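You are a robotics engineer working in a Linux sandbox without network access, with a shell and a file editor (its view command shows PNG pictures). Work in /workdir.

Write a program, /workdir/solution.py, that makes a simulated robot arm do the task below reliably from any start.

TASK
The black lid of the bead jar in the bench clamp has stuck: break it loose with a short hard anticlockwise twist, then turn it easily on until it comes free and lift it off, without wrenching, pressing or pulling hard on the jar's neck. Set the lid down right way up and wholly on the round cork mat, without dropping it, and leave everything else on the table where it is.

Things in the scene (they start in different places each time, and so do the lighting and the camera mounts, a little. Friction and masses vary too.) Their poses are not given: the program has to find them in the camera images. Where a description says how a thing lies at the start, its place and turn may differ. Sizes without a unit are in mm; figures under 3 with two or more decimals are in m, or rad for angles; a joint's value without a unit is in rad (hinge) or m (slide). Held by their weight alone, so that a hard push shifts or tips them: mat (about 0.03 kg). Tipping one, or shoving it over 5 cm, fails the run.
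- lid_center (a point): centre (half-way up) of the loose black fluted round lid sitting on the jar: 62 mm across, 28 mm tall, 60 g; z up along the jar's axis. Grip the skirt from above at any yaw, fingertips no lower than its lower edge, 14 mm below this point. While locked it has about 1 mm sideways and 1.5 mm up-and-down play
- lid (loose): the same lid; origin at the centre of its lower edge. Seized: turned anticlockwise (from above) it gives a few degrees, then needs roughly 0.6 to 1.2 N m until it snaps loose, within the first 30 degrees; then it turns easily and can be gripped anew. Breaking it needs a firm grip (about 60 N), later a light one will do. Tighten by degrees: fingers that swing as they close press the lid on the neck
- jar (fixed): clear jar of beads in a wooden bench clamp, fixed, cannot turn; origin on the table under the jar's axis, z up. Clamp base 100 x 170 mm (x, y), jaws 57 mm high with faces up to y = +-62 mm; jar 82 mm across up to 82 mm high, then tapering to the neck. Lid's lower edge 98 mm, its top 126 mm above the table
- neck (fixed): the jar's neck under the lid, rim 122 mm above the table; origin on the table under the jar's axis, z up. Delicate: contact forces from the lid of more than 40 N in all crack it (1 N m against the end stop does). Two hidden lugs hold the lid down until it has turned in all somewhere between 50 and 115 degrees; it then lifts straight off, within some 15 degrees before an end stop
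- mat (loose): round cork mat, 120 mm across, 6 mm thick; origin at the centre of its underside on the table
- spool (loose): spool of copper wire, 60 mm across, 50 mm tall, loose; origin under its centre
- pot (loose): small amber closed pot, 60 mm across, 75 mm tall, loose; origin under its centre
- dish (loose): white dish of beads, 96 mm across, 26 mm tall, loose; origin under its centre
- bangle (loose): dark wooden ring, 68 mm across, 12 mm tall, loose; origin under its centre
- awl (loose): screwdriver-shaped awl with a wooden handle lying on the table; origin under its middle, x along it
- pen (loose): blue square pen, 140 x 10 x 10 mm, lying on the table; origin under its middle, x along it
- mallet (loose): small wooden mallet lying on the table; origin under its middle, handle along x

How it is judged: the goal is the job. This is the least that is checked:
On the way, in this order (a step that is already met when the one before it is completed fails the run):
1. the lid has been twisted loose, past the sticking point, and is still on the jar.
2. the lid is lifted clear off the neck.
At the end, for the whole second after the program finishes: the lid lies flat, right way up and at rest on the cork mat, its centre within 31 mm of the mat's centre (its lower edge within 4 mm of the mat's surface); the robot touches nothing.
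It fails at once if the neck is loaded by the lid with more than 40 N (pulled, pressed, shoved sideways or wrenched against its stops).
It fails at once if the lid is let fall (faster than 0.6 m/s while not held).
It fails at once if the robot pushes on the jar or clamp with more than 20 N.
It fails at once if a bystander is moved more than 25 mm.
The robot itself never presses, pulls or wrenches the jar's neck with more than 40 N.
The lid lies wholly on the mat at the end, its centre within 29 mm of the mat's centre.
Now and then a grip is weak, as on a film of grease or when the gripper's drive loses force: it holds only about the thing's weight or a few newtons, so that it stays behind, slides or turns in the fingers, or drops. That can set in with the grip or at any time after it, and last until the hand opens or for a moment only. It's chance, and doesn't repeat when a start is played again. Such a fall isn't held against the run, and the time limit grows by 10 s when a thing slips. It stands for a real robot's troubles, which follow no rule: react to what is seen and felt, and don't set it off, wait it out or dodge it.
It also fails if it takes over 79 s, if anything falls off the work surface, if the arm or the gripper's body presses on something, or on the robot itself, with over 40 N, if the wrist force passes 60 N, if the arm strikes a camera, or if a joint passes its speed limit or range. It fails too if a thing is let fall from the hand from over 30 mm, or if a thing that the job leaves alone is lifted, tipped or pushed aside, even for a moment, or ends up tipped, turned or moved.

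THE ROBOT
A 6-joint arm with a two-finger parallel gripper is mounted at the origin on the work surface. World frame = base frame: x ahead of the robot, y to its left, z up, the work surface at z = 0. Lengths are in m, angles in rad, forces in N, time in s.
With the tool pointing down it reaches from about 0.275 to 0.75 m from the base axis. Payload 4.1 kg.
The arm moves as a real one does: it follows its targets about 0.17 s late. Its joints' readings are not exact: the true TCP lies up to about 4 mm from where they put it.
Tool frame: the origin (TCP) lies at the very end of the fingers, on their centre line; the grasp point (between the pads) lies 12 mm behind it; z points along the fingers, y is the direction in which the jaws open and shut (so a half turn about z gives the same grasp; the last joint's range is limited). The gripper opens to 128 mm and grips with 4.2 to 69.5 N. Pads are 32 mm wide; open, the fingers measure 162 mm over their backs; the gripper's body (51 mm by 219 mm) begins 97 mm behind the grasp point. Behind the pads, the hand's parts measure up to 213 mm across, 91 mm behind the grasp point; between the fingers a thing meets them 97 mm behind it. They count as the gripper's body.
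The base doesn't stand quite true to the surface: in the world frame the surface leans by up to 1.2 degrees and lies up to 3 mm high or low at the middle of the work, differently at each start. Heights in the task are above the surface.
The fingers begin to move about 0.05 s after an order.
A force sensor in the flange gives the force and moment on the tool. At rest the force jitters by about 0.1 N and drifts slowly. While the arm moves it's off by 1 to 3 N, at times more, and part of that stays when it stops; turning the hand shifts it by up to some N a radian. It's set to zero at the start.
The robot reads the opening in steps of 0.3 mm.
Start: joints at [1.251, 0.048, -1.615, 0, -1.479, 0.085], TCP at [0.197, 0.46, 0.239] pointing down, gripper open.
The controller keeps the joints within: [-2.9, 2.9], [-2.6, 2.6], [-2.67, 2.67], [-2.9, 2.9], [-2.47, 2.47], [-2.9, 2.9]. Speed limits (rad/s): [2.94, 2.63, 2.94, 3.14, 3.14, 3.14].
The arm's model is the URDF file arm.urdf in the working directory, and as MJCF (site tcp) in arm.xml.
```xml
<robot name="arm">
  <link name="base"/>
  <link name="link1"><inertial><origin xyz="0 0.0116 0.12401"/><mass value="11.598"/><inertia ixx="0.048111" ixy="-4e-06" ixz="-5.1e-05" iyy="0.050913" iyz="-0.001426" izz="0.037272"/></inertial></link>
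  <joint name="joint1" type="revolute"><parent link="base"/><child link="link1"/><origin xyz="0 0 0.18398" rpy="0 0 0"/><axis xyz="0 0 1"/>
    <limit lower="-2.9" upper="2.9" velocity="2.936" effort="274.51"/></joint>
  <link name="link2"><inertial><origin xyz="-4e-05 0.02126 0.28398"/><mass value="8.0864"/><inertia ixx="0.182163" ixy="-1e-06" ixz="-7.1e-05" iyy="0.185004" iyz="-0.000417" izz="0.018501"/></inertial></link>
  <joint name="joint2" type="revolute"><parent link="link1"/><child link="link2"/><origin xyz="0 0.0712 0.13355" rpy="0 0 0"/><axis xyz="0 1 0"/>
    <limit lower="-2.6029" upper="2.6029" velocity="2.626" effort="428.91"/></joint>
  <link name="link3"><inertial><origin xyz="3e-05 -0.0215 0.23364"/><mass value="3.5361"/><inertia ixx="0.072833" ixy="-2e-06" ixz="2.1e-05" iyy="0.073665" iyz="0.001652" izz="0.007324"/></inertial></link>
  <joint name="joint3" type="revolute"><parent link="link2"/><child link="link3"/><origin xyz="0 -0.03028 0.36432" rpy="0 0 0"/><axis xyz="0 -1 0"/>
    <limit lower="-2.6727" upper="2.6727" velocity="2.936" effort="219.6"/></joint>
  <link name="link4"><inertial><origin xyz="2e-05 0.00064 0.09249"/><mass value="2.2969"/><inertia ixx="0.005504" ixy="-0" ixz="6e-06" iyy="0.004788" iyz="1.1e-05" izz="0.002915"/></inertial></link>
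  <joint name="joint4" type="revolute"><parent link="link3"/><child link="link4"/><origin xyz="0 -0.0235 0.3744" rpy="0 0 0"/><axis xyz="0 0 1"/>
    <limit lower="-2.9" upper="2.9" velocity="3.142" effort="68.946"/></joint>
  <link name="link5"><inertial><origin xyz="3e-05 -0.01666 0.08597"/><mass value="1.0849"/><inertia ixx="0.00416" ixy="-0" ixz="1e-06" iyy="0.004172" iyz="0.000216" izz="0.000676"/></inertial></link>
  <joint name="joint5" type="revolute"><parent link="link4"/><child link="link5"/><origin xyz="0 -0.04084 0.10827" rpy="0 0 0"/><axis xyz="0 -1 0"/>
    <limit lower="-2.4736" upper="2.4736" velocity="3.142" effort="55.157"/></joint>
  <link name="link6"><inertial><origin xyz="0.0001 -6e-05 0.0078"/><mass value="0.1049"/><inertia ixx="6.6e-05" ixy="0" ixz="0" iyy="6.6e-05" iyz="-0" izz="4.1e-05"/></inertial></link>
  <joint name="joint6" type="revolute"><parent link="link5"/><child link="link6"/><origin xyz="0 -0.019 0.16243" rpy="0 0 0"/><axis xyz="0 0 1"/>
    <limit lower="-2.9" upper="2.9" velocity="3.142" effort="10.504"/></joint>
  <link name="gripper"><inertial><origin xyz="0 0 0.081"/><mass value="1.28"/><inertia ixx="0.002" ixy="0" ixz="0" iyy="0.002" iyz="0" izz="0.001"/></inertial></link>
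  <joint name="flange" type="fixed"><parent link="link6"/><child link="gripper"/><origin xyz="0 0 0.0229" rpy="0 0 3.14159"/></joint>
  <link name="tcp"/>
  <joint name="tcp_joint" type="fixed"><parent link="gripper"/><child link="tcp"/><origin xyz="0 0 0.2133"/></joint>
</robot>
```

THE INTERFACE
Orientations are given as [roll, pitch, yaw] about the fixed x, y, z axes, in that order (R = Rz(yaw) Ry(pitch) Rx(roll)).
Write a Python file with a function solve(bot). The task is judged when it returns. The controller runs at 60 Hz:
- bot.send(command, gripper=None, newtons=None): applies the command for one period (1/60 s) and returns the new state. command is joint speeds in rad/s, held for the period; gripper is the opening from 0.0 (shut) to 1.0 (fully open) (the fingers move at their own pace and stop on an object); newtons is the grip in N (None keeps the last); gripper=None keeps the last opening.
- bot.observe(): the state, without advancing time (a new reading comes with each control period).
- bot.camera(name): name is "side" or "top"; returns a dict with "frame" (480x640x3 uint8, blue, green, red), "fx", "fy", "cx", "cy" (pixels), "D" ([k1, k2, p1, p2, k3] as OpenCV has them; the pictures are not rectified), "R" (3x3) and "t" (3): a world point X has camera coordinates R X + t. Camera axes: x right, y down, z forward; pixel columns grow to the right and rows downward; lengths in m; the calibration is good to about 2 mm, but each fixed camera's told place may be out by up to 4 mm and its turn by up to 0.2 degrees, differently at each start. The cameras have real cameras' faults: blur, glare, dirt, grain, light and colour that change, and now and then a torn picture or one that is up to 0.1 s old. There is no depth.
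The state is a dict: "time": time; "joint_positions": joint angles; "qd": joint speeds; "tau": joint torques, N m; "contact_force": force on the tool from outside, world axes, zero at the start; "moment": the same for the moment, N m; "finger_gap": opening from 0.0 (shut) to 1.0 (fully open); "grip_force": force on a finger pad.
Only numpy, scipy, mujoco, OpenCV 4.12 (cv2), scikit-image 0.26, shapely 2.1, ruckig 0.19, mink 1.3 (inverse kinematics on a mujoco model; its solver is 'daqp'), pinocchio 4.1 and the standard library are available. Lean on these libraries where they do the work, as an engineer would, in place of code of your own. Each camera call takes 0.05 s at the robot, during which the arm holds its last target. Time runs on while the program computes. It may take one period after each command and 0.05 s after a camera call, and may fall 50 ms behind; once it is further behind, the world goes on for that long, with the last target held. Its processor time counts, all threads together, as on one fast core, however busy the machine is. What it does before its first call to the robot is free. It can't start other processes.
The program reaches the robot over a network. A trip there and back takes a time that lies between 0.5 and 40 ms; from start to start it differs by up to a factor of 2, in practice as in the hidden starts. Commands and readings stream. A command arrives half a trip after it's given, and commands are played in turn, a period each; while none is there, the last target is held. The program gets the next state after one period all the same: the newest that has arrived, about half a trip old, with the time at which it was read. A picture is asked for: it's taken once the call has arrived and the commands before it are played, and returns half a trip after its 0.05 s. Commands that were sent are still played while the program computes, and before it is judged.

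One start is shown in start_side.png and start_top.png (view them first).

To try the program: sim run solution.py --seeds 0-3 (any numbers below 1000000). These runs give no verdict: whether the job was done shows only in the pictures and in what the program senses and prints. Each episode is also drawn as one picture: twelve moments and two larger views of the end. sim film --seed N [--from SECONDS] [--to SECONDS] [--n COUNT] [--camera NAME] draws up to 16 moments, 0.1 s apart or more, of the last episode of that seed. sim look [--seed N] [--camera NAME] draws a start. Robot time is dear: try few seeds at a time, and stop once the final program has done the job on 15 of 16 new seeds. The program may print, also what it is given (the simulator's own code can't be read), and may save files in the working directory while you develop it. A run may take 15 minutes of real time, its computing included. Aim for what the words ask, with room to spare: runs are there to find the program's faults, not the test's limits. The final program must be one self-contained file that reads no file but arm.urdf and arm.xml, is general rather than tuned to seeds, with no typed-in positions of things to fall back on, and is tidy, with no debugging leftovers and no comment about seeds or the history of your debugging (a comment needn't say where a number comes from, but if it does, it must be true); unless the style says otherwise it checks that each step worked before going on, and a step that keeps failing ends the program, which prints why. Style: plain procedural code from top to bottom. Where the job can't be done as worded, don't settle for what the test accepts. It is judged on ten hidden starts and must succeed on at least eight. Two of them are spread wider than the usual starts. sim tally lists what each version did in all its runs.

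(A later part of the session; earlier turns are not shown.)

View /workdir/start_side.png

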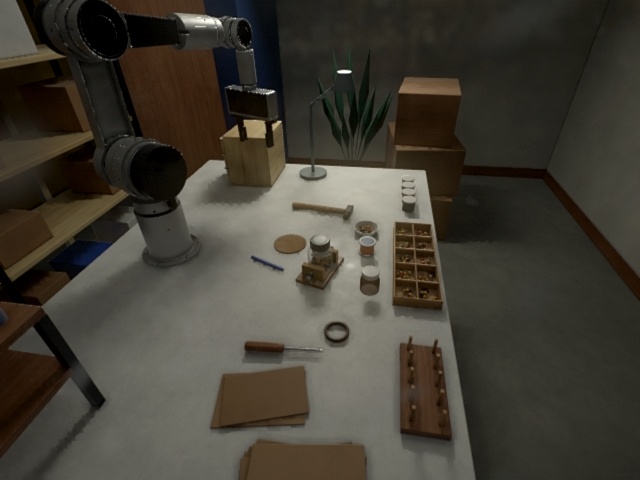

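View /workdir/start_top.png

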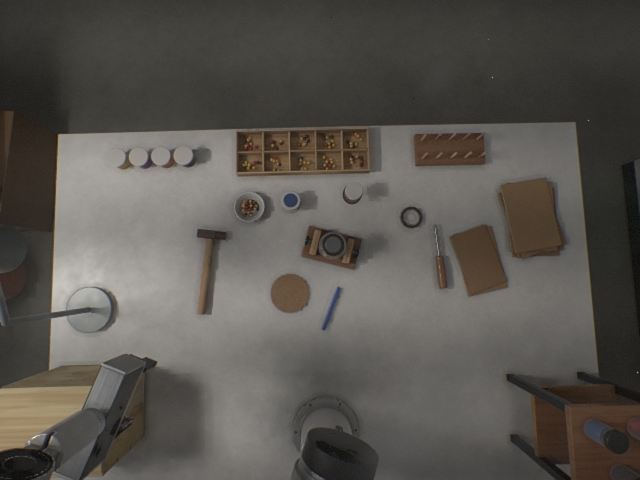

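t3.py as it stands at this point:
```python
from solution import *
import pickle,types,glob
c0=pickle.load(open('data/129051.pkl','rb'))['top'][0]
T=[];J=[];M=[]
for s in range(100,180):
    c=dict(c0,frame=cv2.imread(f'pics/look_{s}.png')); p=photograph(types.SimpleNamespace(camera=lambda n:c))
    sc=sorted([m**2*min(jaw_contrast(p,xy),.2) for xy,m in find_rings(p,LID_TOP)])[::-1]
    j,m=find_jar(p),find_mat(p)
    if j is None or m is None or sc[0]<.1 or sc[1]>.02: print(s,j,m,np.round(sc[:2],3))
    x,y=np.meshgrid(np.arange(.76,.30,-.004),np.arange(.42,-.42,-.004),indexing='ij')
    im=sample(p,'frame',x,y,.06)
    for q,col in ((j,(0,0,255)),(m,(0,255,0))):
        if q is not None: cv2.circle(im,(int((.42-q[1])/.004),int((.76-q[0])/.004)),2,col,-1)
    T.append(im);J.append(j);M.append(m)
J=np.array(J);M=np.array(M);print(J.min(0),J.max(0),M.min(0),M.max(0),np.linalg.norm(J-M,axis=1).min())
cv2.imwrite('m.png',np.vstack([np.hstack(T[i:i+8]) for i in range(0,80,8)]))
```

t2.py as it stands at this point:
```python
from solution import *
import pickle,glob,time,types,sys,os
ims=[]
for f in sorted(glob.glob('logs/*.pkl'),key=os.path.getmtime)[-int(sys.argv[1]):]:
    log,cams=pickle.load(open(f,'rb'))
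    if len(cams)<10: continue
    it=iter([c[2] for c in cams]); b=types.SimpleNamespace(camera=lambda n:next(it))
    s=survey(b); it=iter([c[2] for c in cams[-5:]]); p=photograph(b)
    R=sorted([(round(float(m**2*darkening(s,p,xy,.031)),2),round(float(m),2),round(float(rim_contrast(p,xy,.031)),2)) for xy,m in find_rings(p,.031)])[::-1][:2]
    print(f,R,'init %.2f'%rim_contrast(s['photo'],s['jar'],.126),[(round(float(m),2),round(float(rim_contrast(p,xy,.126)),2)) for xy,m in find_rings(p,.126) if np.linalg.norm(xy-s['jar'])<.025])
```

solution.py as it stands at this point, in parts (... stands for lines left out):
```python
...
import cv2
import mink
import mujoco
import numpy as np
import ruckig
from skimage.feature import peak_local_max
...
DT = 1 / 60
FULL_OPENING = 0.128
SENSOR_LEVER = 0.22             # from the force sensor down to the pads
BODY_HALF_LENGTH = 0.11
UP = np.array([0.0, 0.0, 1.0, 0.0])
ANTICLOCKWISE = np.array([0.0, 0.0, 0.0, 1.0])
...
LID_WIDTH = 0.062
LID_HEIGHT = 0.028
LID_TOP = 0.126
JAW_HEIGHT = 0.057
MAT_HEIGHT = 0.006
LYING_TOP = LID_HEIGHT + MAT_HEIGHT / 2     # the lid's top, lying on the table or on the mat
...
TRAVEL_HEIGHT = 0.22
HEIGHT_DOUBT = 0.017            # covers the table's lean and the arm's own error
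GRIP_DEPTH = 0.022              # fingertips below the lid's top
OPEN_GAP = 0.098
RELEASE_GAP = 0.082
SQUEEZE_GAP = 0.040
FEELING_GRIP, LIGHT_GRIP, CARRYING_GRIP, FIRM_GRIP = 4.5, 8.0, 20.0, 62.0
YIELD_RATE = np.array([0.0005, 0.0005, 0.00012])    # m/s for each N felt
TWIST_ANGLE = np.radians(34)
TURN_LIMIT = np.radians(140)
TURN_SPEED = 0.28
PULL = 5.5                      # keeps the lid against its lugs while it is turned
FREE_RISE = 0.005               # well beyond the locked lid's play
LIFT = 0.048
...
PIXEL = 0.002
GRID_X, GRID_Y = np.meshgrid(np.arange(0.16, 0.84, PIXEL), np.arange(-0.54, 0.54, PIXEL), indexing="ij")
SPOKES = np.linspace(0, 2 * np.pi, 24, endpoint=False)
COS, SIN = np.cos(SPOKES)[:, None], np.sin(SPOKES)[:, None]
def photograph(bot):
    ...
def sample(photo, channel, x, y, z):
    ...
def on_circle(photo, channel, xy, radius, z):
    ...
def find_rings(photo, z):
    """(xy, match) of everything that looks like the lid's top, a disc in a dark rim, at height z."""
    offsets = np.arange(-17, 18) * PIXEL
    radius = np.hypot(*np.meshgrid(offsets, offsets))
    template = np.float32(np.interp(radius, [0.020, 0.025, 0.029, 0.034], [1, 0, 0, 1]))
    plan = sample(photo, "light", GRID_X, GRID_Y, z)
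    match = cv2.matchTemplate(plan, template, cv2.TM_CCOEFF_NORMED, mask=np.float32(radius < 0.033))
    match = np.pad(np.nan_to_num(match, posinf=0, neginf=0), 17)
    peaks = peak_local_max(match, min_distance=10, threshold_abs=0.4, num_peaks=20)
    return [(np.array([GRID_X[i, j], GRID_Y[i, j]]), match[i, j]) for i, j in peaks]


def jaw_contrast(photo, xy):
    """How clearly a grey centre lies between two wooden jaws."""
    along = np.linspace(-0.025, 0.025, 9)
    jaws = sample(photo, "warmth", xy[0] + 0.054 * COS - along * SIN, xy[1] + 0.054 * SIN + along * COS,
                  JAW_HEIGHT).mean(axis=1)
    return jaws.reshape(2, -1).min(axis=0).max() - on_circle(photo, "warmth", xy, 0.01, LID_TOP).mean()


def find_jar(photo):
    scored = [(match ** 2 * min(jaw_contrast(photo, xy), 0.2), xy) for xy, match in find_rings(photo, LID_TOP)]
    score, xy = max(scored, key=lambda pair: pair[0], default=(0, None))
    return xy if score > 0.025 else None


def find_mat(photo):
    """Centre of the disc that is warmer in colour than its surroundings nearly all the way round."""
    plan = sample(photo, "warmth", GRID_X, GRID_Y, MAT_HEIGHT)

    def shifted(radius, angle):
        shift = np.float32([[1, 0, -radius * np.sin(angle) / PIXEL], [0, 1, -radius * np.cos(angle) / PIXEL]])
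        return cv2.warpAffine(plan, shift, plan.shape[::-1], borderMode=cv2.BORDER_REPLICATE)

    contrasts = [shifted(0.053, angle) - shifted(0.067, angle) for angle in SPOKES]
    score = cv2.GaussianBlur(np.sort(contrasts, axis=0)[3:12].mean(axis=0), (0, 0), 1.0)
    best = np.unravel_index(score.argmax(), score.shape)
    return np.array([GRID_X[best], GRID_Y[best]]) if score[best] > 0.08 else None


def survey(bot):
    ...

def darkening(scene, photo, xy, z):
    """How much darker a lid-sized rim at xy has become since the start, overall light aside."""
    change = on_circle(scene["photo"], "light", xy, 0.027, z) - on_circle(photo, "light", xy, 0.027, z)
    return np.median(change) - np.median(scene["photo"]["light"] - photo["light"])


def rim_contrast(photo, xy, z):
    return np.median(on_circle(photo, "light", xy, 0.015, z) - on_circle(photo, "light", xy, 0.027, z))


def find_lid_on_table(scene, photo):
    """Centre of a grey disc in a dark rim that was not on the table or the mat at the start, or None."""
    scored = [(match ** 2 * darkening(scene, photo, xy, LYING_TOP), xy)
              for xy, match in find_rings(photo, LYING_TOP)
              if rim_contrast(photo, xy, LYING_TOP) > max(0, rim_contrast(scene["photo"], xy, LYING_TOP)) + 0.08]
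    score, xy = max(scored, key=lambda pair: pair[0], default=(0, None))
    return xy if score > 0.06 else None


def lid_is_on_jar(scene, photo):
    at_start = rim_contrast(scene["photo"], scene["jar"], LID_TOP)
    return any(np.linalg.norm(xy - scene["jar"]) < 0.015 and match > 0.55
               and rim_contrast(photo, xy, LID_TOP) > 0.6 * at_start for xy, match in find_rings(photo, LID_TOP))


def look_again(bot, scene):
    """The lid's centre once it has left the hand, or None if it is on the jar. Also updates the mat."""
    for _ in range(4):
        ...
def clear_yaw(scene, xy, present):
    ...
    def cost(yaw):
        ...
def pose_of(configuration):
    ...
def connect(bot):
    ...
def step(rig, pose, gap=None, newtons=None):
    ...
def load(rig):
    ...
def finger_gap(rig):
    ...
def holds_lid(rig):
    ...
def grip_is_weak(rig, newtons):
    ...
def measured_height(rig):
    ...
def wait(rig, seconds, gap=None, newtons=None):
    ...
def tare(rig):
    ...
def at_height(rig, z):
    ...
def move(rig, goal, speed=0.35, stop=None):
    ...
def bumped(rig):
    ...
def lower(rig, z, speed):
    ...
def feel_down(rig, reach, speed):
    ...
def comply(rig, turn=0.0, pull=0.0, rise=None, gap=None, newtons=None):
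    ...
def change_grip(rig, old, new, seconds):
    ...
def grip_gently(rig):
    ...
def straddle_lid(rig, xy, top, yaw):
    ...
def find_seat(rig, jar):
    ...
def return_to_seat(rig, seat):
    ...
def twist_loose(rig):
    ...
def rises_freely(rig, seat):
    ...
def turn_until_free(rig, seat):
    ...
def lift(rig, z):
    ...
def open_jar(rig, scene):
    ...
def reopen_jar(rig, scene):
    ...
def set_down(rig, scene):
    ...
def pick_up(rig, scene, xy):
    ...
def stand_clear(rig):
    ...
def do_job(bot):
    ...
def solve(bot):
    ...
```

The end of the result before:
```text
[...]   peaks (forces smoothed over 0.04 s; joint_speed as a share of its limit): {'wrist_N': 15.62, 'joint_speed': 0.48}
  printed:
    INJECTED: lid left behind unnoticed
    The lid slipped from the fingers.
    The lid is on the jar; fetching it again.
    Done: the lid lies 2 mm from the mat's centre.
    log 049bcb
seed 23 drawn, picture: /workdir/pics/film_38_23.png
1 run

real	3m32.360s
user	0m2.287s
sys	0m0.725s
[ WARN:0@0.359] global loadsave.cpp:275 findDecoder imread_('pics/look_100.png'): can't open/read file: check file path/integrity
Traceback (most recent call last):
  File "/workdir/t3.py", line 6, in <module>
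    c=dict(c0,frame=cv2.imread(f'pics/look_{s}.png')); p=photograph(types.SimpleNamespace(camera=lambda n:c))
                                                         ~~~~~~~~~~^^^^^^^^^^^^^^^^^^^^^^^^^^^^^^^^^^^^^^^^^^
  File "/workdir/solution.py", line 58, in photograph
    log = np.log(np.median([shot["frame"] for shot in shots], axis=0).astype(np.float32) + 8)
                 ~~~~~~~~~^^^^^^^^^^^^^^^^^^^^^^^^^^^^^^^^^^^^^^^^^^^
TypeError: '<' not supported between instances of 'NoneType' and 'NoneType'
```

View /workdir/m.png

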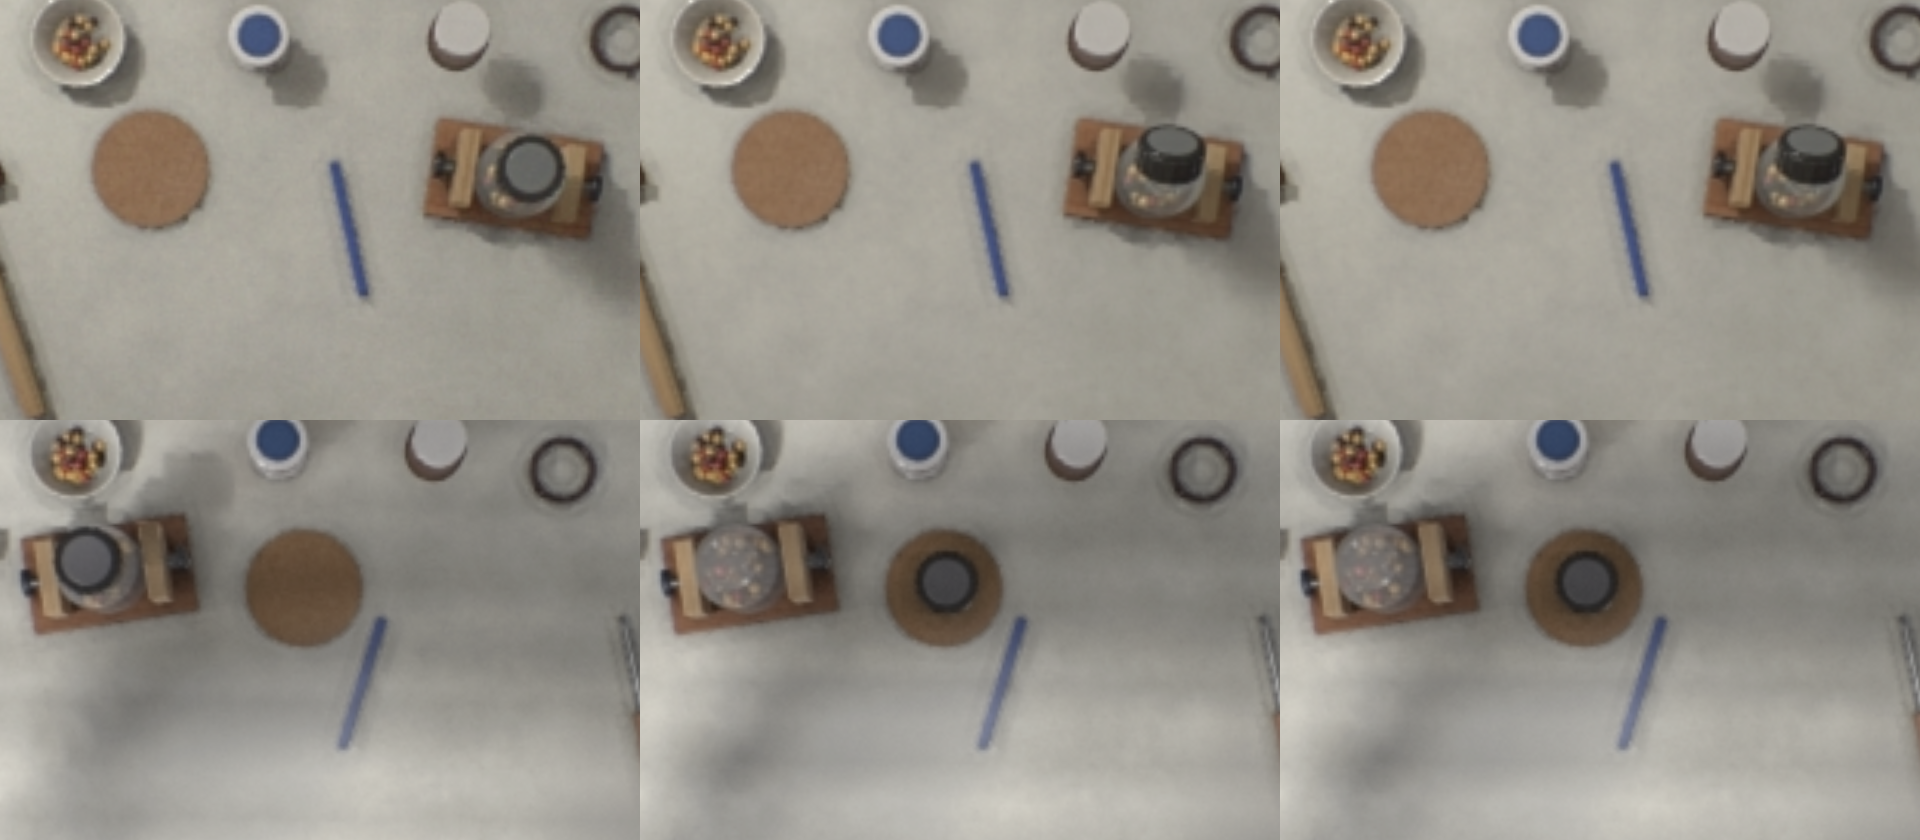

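```bash
cd /workdir; ls -tr pics | grep look | sed -n '7p;$p'; sed -i "s#cv2.imread(f'pics/look_{s}.png')#cv2.imread(FILES[s-100])#; s#^T=\[\];#import os;FILES=sorted(glob.glob('pics/look_*'),key=os.path.getmtime)[-80:];T=[];#" t3.py; python t3.py
```

View /workdir/m.png

```text
look_7.png
look_86.png
100 [ 0.578 -0.112] [0.472 0.206] [0.162 0.037]
102 [0.42  0.164] [ 0.646 -0.156] [0.156 0.045]
103 [ 0.626 -0.002] [ 0.476 -0.266] [0.152 0.04 ]
105 [0.546 0.25 ] [ 0.592 -0.202] [0.128 0.032]
106 [0.6   0.018] [ 0.536 -0.182] [0.158 0.038]
107 [ 0.498 -0.244] [0.47  0.228] [0.146 0.025]
109 [ 0.606 -0.118] [0.574 0.254] [0.161 0.03 ]
111 [0.544 0.072] [ 0.524 -0.292] [0.138 0.051]
112 [ 0.454 -0.172] [0.45  0.172] [0.156 0.041]
113 [ 0.59 -0.21] [0.434 0.146] [0.146 0.037]
114 [0.538 0.052] [ 0.468 -0.25 ] [0.167 0.03 ]
115 [ 0.562 -0.114] [0.45  0.048] [0.163 0.032]
117 [0.482 0.072] [ 0.61 -0.29] [0.169 0.039]
118 [ 0.46 -0.25] [0.582 0.126] [0.172 0.023]
120 [ 0.506 -0.192] [0.578 0.164] [0.152 0.044]
121 [ 0.446 -0.16 ] [0.412 0.04 ] [0.16  0.033]
122 [ 0.488 -0.138] [0.634 0.084] [0.146 0.024]
123 [0.446 0.006] [ 0.4   -0.278] [0.159 0.039]
125 [0.674 0.236] [ 0.578 -0.066] [0.097 0.013]
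128 [0.5  0.18] [ 0.44  -0.212] [0.137 0.035]
129 [0.548 0.104] [ 0.488 -0.112] [0.125 0.028]
130 [ 0.454 -0.238] [0.512 0.012] [0.168 0.021]
132 [0.372 0.162] [ 0.578 -0.108] [0.152 0.027]
134 [ 0.568 -0.012] [0.556 0.26 ] [0.151 0.038]
136 [ 0.628 -0.194] [0.556 0.186] [0.18  0.032]
138 [ 0.486 -0.228] [0.468 0.158] [0.169 0.047]
140 [0.588 0.23 ] [ 0.418 -0.124] [0.116 0.037]
144 [ 0.516 -0.214] [0.532 0.112] [0.181 0.041]
146 [ 0.456 -0.204] [0.542 0.1  ] [0.179 0.047]
148 [0.478 0.14 ] [ 0.572 -0.064] [0.157 0.03 ]
150 [ 0.53 -0.03] [0.458 0.296] [0.171 0.022]
151 [0.538 0.094] [ 0.456 -0.072] [0.105 0.038]
152 [0.49  0.208] [ 0.644 -0.052] [0.138 0.02 ]
153 [0.446 0.08 ] [ 0.422 -0.116] [0.169 0.04 ]
154 [0.586 0.188] [ 0.51  -0.202] [0.141 0.036]
155 [0.56 0.13] [ 0.402 -0.09 ] [0.153 0.027]
157 [ 0.514 -0.174] [0.418 0.304] [0.113 0.041]
159 [0.538 0.196] [ 0.592 -0.172] [0.145 0.021]
162 [ 0.462 -0.262] [0.54  0.154] [0.163 0.042]
163 [ 0.542 -0.176] [0.614 0.03 ] [0.171 0.026]
164 [ 0.558 -0.184] [ 0.53  -0.002] [0.176 0.034]
166 [ 0.652 -0.16 ] [0.46  0.204] [0.143 0.04 ]
167 [0.508 0.236] [ 0.586 -0.198] [0.14  0.036]
171 [ 0.584 -0.148] [0.578 0.094] [0.166 0.04 ]
172 [ 0.538 -0.198] [0.552 0.086] [0.18  0.041]
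174 [0.544 0.204] [ 0.356 -0.278] [0.153 0.022]
175 [0.53  0.118] [ 0.502 -0.178] [0.163 0.032]
176 [ 0.616 -0.068] [0.64  0.202] [0.159 0.038]
[ 0.372 -0.31 ] [0.674 0.26 ] [ 0.356 -0.292] [0.672 0.304] 0.18414125013152283
```

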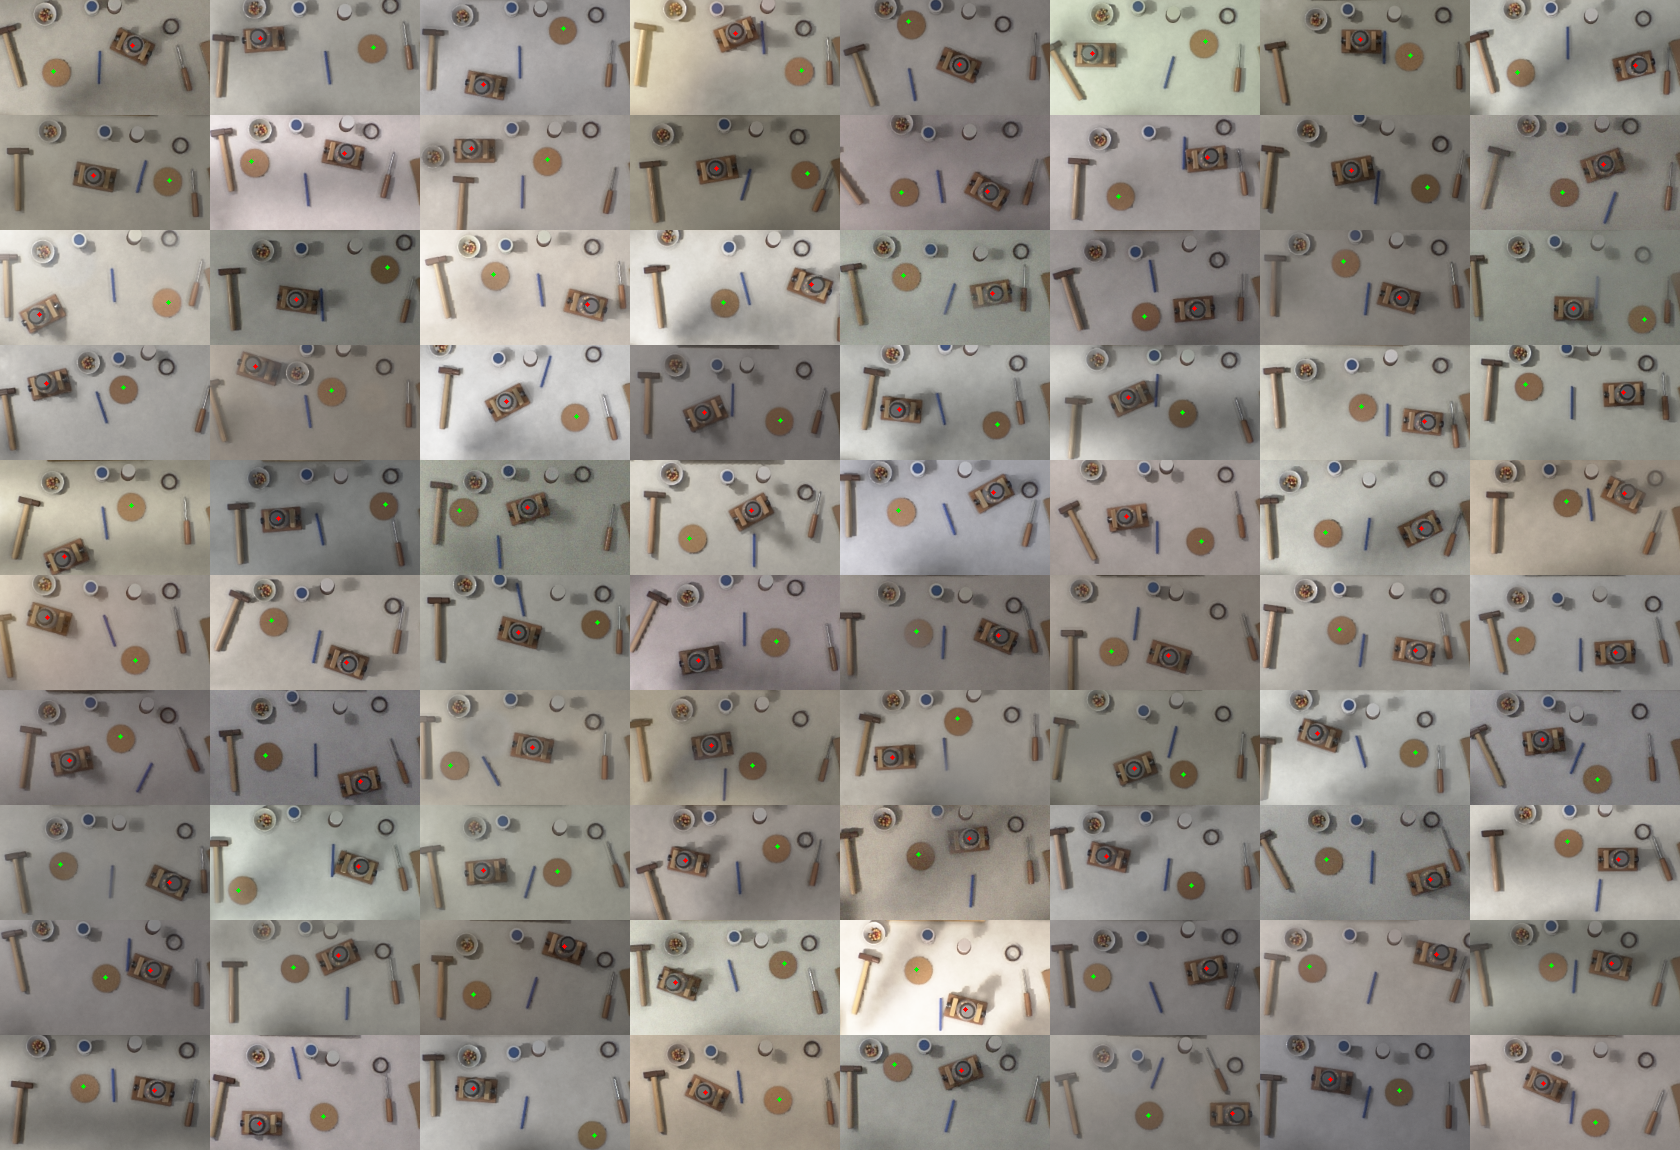

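```bash
cd /workdir; cat > t4.py <<'E'
from solution import *
import pickle,types,glob,os
c0=pickle.load(open('data/129051.pkl','rb'))['top'][0]
FILES=sorted(glob.glob('pics/look_*'),key=os.path.getmtime)[-80:]
cs=[dict(c0,frame=cv2.imread(f)) for f in FILES]+[pickle.load(open(f,'rb'))['top'][0] for f in glob.glob('data/*.pkl')]
A=[];B=[]
def ev(p,xy,m):
    disc=sample(p,'light',xy[0]+np.linspace(0.003,.016,5)*COS,xy[1]+np.linspace(0.003,.016,5)*SIN,LID_TOP)
    return (m**2*min(jaw_contrast(p,xy),.2),*xy,m,rim_contrast(p,xy,LID_TOP),disc.std())
for c in cs:
    p=photograph(types.SimpleNamespace(camera=lambda n:c))
    sc=sorted([ev(p,xy,m) for xy,m in find_rings(p,LID_TOP)])[::-1]
    A.append(sc[0]);B+=sc[1:3]
np.set_printoptions(precision=3,suppress=True)
print(np.array(sorted(A)[:5]));B=np.array(sorted(B)[::-1]);print(B[:12]); print(B[np.hypot(B[:,1],B[:,2])<.76][:6])
E
python t4.py
```

```text
[[ 0.064  0.614  0.014  0.667  0.226  0.016]
 [ 0.097  0.674  0.236  0.803  0.251  0.012]
 [ 0.105  0.538  0.094  0.724  0.36   0.022]
 [ 0.112  0.624 -0.098  0.749  0.383  0.032]
 [ 0.113  0.514 -0.174  0.752  0.469  0.009]]
[[ 0.064  0.738  0.27   0.57   0.001  0.001]
 [ 0.051  0.48  -0.37   0.504  0.173  0.066]
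 [ 0.047  0.488 -0.36   0.487  0.138  0.055]
 [ 0.047  0.486 -0.368  0.486  0.161  0.047]
 [ 0.045  0.526 -0.35   0.477  0.173  0.053]
 [ 0.044  0.56  -0.506  0.468  0.218  0.056]
 [ 0.042  0.468 -0.384  0.459  0.103  0.027]
 [ 0.042  0.484 -0.056  0.458  0.146  0.023]
 [ 0.041  0.556 -0.498  0.453  0.192  0.059]
 [ 0.041  0.476 -0.28   0.451  0.119  0.012]
 [ 0.041  0.56  -0.506  0.451  0.166  0.057]
 [ 0.041  0.526 -0.364  0.463  0.058  0.059]]
[[ 0.051  0.48  -0.37   0.504  0.173  0.066]
 [ 0.047  0.488 -0.36   0.487  0.138  0.055]
 [ 0.047  0.486 -0.368  0.486  0.161  0.047]
 [ 0.045  0.526 -0.35   0.477  0.173  0.053]
 [ 0.044  0.56  -0.506  0.468  0.218  0.056]
 [ 0.042  0.468 -0.384  0.459  0.103  0.027]]
```

```bash
cd /workdir; python - <<'E'
s=open('solution.py').read()
a=s.index('def find_jar'); b=s.index('def find_mat')
r=s.index('def rim_contrast'); r2=s.index('def find_lid_on_table')
rim=s[r:r2]; s=s[:r]+s[r2:]
s=s[:a]+rim+'''def find_jar(photo):
    scored = [(match ** 4 * min(jaw_contrast(photo, xy), 0.2), xy)
              for xy, match in find_rings(photo, LID_TOP) if rim_contrast(photo, xy, LID_TOP) > 0.06]
    score, xy = max(scored, key=lambda pair: pair[0], default=(0, None))
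    return xy if score > 0.015 else None


'''+s[b:]
s=s.replace('''    plan = sample(photo, "light", GRID_X, GRID_Y, z)
''','''    plan = sample(photo, "light", GRID_X, GRID_Y, z)
    plan -= cv2.GaussianBlur(plan, (0, 0), 0.014 / PIXEL)      # removes slopes from glare and dirt
''')
open('solution.py','w').write(s)
E
sed -i 's/m\*\*2/m**4/; s/for xy,m in find_rings(p,LID_TOP)\]/for xy,m in find_rings(p,LID_TOP) if rim_contrast(p,xy,LID_TOP)>.06]/' t4.py; python t4.py; python t2.py 20
```

```text
[[ 0.074  0.538  0.094  0.78   0.36   0.022]
 [ 0.083  0.614  0.014  0.873  0.226  0.016]
 [ 0.088  0.674  0.236  0.874  0.251  0.012]
 [ 0.089  0.624 -0.098  0.817  0.383  0.032]
 [ 0.094  0.514 -0.174  0.828  0.469  0.009]]
[[ 0.016  0.698 -0.336  0.943  0.746  0.094]
 [ 0.016  0.482 -0.37   0.529  0.191  0.067]
 [ 0.015  0.536  0.338  0.527  0.308  0.046]
 [ 0.015  0.648  0.312  0.533  0.406  0.048]
 [ 0.013  0.432 -0.034  0.51   0.144  0.065]
 [ 0.013  0.54   0.284  0.507  0.112  0.031]
 [ 0.013  0.53  -0.376  0.523  0.154  0.041]
 [ 0.012  0.56   0.278  0.499  0.231  0.04 ]
 [ 0.012  0.552  0.354  0.503  0.225  0.075]
 [ 0.011  0.488 -0.362  0.488  0.155  0.052]
 [ 0.011  0.56  -0.506  0.487  0.218  0.056]
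 [ 0.011  0.798  0.23   0.493  0.145  0.035]]
[[ 0.016  0.482 -0.37   0.529  0.191  0.067]
 [ 0.015  0.536  0.338  0.527  0.308  0.046]
 [ 0.015  0.648  0.312  0.533  0.406  0.048]
 [ 0.013  0.432 -0.034  0.51   0.144  0.065]
 [ 0.013  0.54   0.284  0.507  0.112  0.031]
 [ 0.013  0.53  -0.376  0.523  0.154  0.041]]
logs/a0aebe.pkl [(0.28, 0.87, 0.33), (-0.0, 0.81, 0.71)] init 0.52 []
logs/1dad36.pkl [(0.5, 0.94, 0.45), (0.0, 0.83, 0.69)] init 0.53 []
logs/d5e366.pkl [(0.31, 0.85, 0.48), (-0.0, 0.79, 0.65)] init 0.66 []
logs/328a08.pkl [(0.55, 0.91, 0.59), (-0.0, 0.82, 0.69)] init 0.56 [(0.46, 0.19)]
logs/4b10a0.pkl [(0.45, 0.9, 0.51), (0.01, 0.48, 0.02)] init 0.55 []
logs/5b6335.pkl [(0.51, 0.91, 0.63), (0.01, 0.47, 0.15)] init 0.53 [(0.47, 0.12)]
logs/c10f99.pkl [(0.62, 0.89, 0.62), (-0.0, 0.83, 0.74)] init 0.63 [(0.48, 0.12)]
logs/408ef5.pkl [(0.16, 0.9, 0.26), (0.03, 0.53, 0.03)] init 0.38 []
logs/88fa87.pkl [(0.64, 0.92, 0.67), (-0.0, 0.82, 0.65)] init 0.63 [(0.5, 0.1)]
logs/52cf51.pkl [(0.39, 0.9, 0.42), (-0.0, 0.81, 0.67)] init 0.52 [(0.43, 0.12)]
logs/422867.pkl [(0.05, 0.56, 0.28), (0.02, 0.59, 0.03)] init 0.57 []
logs/403917.pkl [(0.47, 0.91, 0.51), (-0.0, 0.81, 0.72)] init 0.46 []
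logs/ad4181.pkl [(0.59, 0.92, 0.54), (0.01, 0.49, 0.01)] init 0.55 []
logs/261e6d.pkl [(0.27, 0.85, 0.5), (0.06, 0.77, 0.65)] init 0.55 []
logs/ccb7f1.pkl [(0.52, 0.89, 0.55), (0.0, 0.79, 0.7)] init 0.48 []
logs/fda580.pkl [(0.47, 0.89, 0.65), (0.0, 0.8, 0.72)] init 0.70 []
logs/188631.pkl [(0.46, 0.89, 0.51), (0.0, 0.82, 0.68)] init 0.48 []
logs/930a46.pkl [(0.1, 0.48, 0.18), (0.0, 0.78, 0.66)] init 0.64 []
logs/43ff14.pkl [(0.55, 0.95, 0.52), (0.04, 0.8, 0.59)] init 0.61 []
logs/049bcb.pkl [(0.54, 0.89, 0.64), (0.01, 0.48, 0.03)] init 0.56 []
```

```bash
cd /workdir; python - <<'E'
s=open('solution.py').read()
s=s.replace("score > 0.015","score > 0.03")
a=s.index('def find_lid_on_table'); b=s.index('def lid_is_on_jar')
s=s[:a]+'''def find_lid_on_table(scene, photo):
    """Centre of a grey disc in a dark rim that was not on the table or the mat at the start, or None."""
    scored = []
    for xy, match in find_rings(photo, LYING_TOP):
        is_new = rim_contrast(photo, xy, LYING_TOP) > max(0, rim_contrast(scene["photo"], xy, LYING_TOP)) + 0.08
        off_the_clamp = np.linalg.norm(xy - scene["jar"]) > 0.075
        if match > 0.65 and is_new and off_the_clamp:
            scored.append((match ** 2 * darkening(scene, photo, xy, LYING_TOP), xy))
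    score, xy = max(scored, key=lambda pair: pair[0], default=(0, None))
    return xy if score > 0.05 else None


'''+s[b:]
s=s.replace("< 0.015 and match > 0.55","< 0.015 and match > 0.6")
open('solution.py','w').write(s)
E
cat > t5.py <<'E'
from solution import *
import pickle,glob,types
for f in sorted(glob.glob('logs/*.pkl')):
    log,cams=pickle.load(open(f,'rb'))
    if len(cams)<10: continue
    it=iter([c[2] for c in cams]); b=types.SimpleNamespace(camera=lambda n:next(it))
    s=survey(b); p=photograph(b); l=find_lid_on_table(s,p)
    print(f[5:11],None if l is None else round(np.linalg.norm(l-s['mat'])*1e3),lid_is_on_jar(s,p),end=' | ')
E
python t5.py; echo; sim run solution.py --seeds 1000-1007 | sed 's/peaks (.*limit)://' | grep -v printed:
```

```text
049bcb None True | 188631 2 False | 1dad36 3 False | 261e6d 3 False | 328a08 2 False | 403917 30 False | 408ef5 2 False | 422867 None False | 43ff14 6 False | 4b10a0 2 False | 52cf51 16 False | 5b6335 4 False | 88fa87 2 False | 930a46 None False | a0aebe 2 False | ad4181 97 False | c10f99 2 False | ccb7f1 3 False | d5e366 2 False | fda580 2 False | 
seed 1000: ran (41.43 s, 0.4 s of it while the program computed)
   {'wrist_N': 13.36, 'joint_speed': 0.48}
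    Done: the lid lies 2 mm from the mat's centre.
seed 1001: ran (42.81 s, 0.38 s of it while the program computed)
   {'wrist_N': 19.31, 'joint_speed': 0.48}
    Done: the lid lies 2 mm from the mat's centre.
seed 1002: ran (44.68 s, 0.4 s of it while the program computed)
   {'wrist_N': 14.18, 'joint_speed': 0.48}
    The twist gave no snap (slipped); gripping anew.
    Done: the lid lies 4 mm from the mat's centre.
seed 1003: ran (39.23 s, 0.43 s of it while the program computed)
   {'wrist_N': 21.96, 'joint_speed': 0.48}
    Done: the lid lies 2 mm from the mat's centre.
seed 1004: ran (39.68 s, 0.38 s of it while the program computed)
   {'wrist_N': 15.05, 'joint_speed': 0.48}
    Done: the lid lies 0 mm from the mat's centre.
seed 1005: ran (40.11 s, 0.5 s of it while the program computed)
   {'wrist_N': 11.54, 'joint_speed': 0.48}
    Done: the lid lies 3 mm from the mat's centre.
seed 1006: ran (44.44 s, 0.39 s of it while the program computed)
   {'wrist_N': 19.77, 'joint_speed': 0.48}
    The twist gave no snap (slipped); gripping anew.
    Done: the lid lies 2 mm from the mat's centre.
seed 1007: ran (42.21 s, 0.42 s of it while the program computed)
   {'wrist_N': 15.37, 'joint_speed': 0.48}
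    Done: the lid lies 2 mm from the mat's centre.
seed 1000 drawn, picture: /workdir/pics/film_46_1000.png
seed 1001 drawn, picture: /workdir/pics/film_46_1001.png
seed 1002 drawn, picture: /workdir/pics/film_46_1002.png
seed 1003 drawn, picture: /workdir/pics/film_46_1003.png
seed 1004 drawn, picture: /workdir/pics/film_46_1004.png
seed 1005 drawn, picture: /workdir/pics/film_46_1005.png
seed 1006 drawn, picture: /workdir/pics/film_46_1006.png
seed 1007 drawn, picture: /workdir/pics/film_46_1007.png
8 run
```

```bash
cd /workdir; for s in 116 119 125 132 174 1008-1010; do sim run solution.py --seeds $s | sed 's/peaks (.*limit)://' | grep -v -e printed: -e drawn -e ' run$'; done; sim tally solution.py; python - <<'E'
import cv2,glob,os,numpy as np
fs=sorted(glob.glob('pics/film_*'),key=os.path.getmtime)[-16:]
T=[]
for f in fs:
    im=cv2.imread(f)[675+120:675+320,160:480]; im=cv2.resize(im,None,fx=1.5,fy=1.5,interpolation=cv2.INTER_CUBIC)
    cv2.putText(im,f.split('_')[-1][:-4],(5,290),0,.7,(0,0,255),2); T.append(im)
cv2.imwrite('m.png',np.vstack([np.hstack(T[i:i+4]) for i in range(0,16,4)]))
E
```

View /workdir/m.png

```text
seed 116: ran (40.23 s, 0.44 s of it while the program computed)
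   {'wrist_N': 18.52, 'joint_speed': 0.48}
    Done: the lid lies 2 mm from the mat's centre.
seed 119: ran (45.05 s, 0.36 s of it while the program computed)
   {'wrist_N': 20.36, 'joint_speed': 0.48}
    Done: the lid lies 2 mm from the mat's centre.
seed 125: ran (42.04 s, 0.43 s of it while the program computed)
   {'wrist_N': 17.5, 'joint_speed': 0.48}
    Done: the lid lies 0 mm from the mat's centre.
seed 132: ran (42.48 s, 0.4 s of it while the program computed)
   {'wrist_N': 14.43, 'joint_speed': 0.48}
    Done: the lid lies 2 mm from the mat's centre.
seed 174: ran (44.05 s, 0.4 s of it while the program computed)
   {'wrist_N': 17.33, 'joint_speed': 0.54}
    Done: the lid lies 3 mm from the mat's centre.
seed 1008: ran (40.98 s, 0.41 s of it while the program computed)
   {'wrist_N': 17.33, 'joint_speed': 0.48}
    Done: the lid lies 2 mm from the mat's centre.
seed 1009: ran (38.13 s, 0.46 s of it while the program computed)
   {'wrist_N': 15.8, 'joint_speed': 0.48}
    Done: the lid lies 4 mm from the mat's centre.
seed 1010: ran (44.92 s, 0.38 s of it while the program computed)
   {'wrist_N': 17.19, 'joint_speed': 0.48}
    The twist gave no snap (slipped); gripping anew.
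    Done: the lid lies 0 mm from the mat's centre.
versions 1-4: 17 runs
version 5, dev.py: 3 runs, on seeds 4-6; peak wrist force 17 N, highest fall 0 mm, largest shift of a thing to be left alone 0 mm
version 6, dev.py: 6 runs, on seeds 7-12; peak wrist force 18 N, highest fall 0 mm, largest shift of a thing to be left alone 0 mm
version 7, drop_test.py: 1 runs, on seeds 13; peak wrist force 12 N, highest fall 95 mm, largest shift of a thing to be left alone 0 mm
version 8, drop_test.py: 1 runs, on seeds 14; peak wrist force 13 N, highest fall 92 mm, largest shift of a thing to be left alone 24 mm
version 9, drop_test.py: 1 runs, on seeds 15; peak wrist force 18 N, highest fall 29 mm, largest shift of a thing to be left alone 0 mm
version 10, drop_test.py: 1 runs, on seeds 16; peak wrist force 14 N, highest fall 23 mm, largest shift of a thing to be left alone 0 mm
version 11, drop_test.py: 1 runs, on seeds 17; peak wrist force 21 N, highest fall 114 mm, largest shift of a thing to be left alone 1 mm
version 12, dev.py: 4 runs, on seeds 18-21; peak wrist force 18 N, highest fall 0 mm, largest shift of a thing to be left alone 0 mm
version 13, drop_test.py: 1 runs, on seeds 16; peak wrist force 13 N, highest fall 34 mm, largest shift of a thing to be left alone 0 mm
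version 14, drop_test.py: 1 runs, on seeds 22; peak wrist force 12 N, highest fall 12 mm, largest shift of a thing to be left alone 0 mm
version 15, drop_test.py: 1 runs, on seeds 23; peak wrist force 16 N, highest fall 0 mm, largest shift of a thing to be left alone 0 mm
version 16, solution.py as it stands: 16 runs, on seeds 116,119,125,132,174,1000-1010; peak wrist force 22 N, highest fall 0 mm, largest shift of a thing to be left alone 0 mm
```

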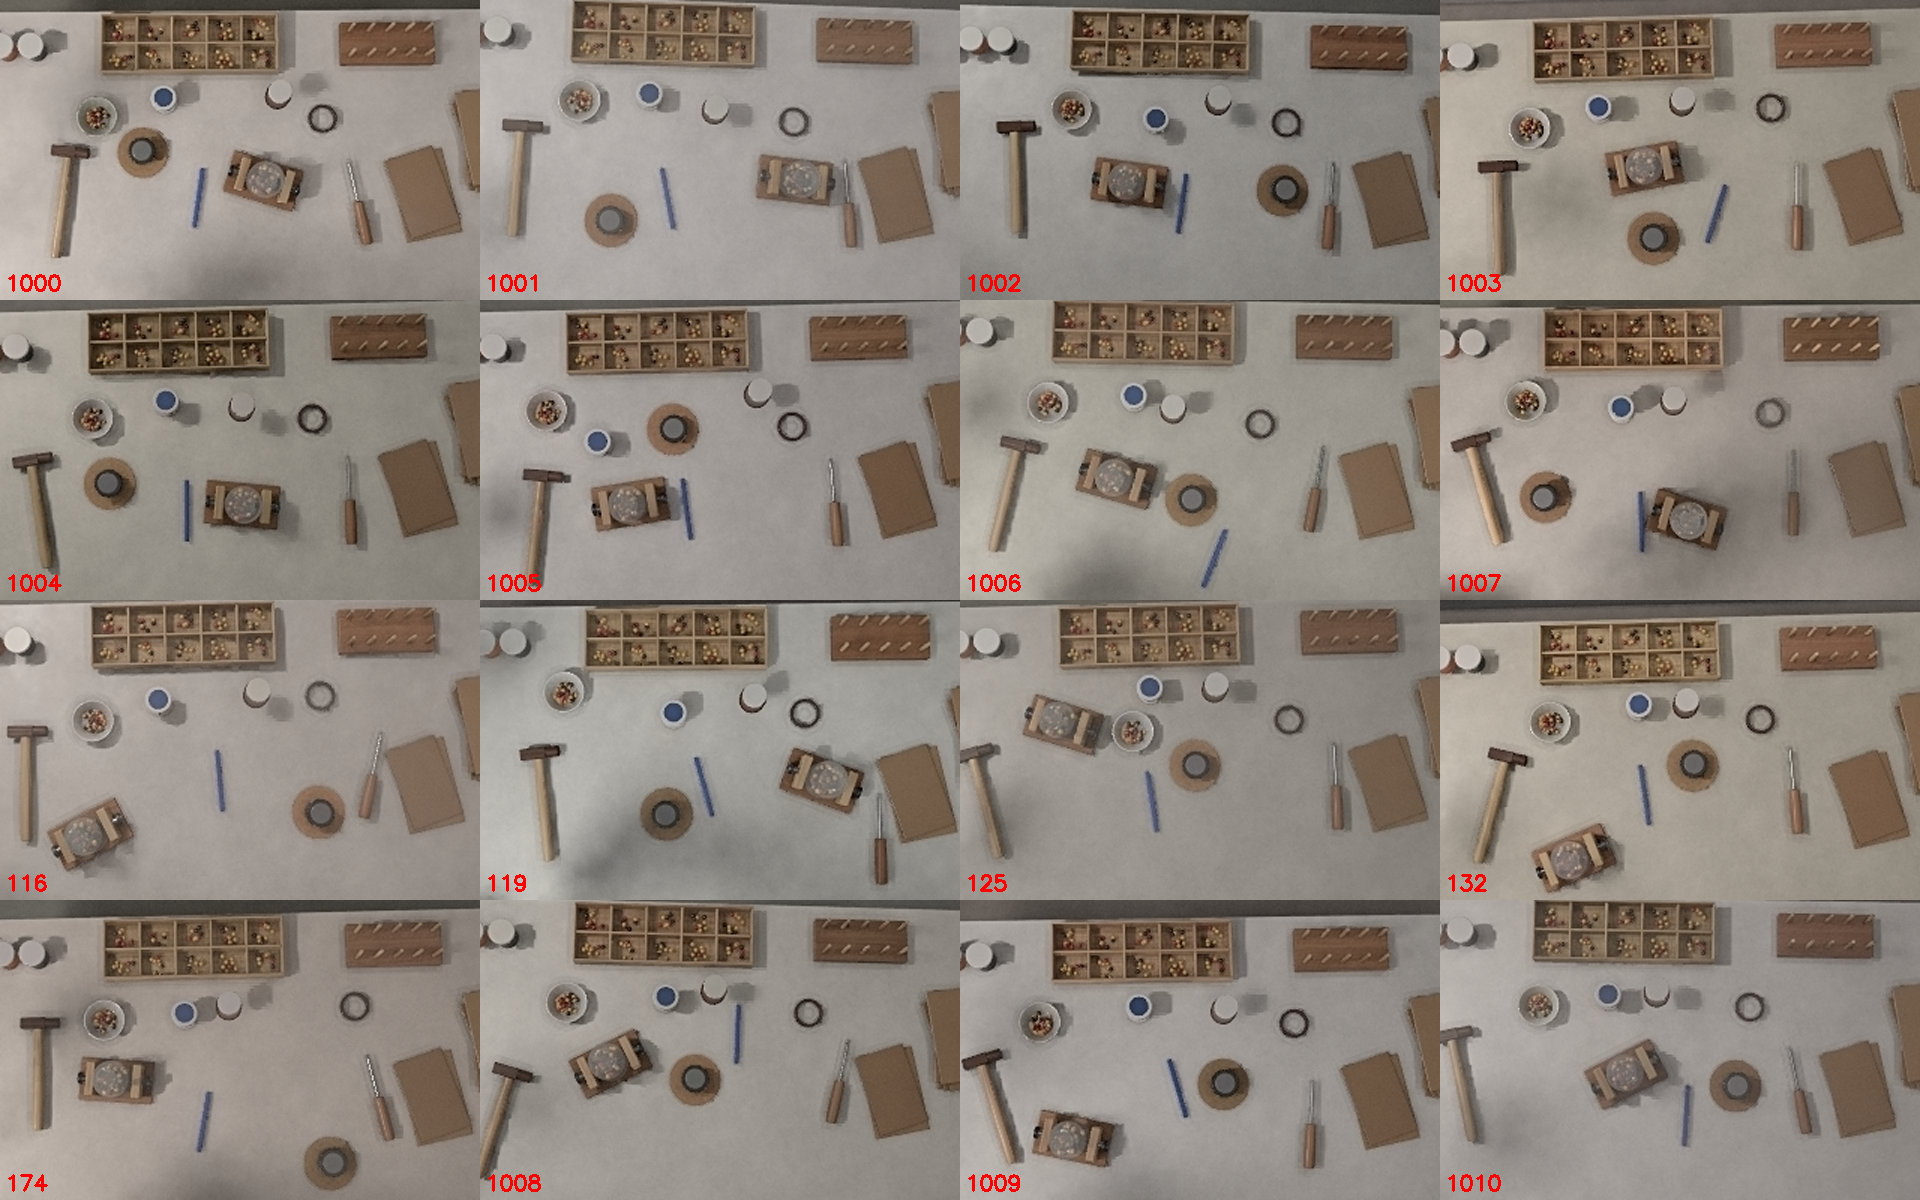

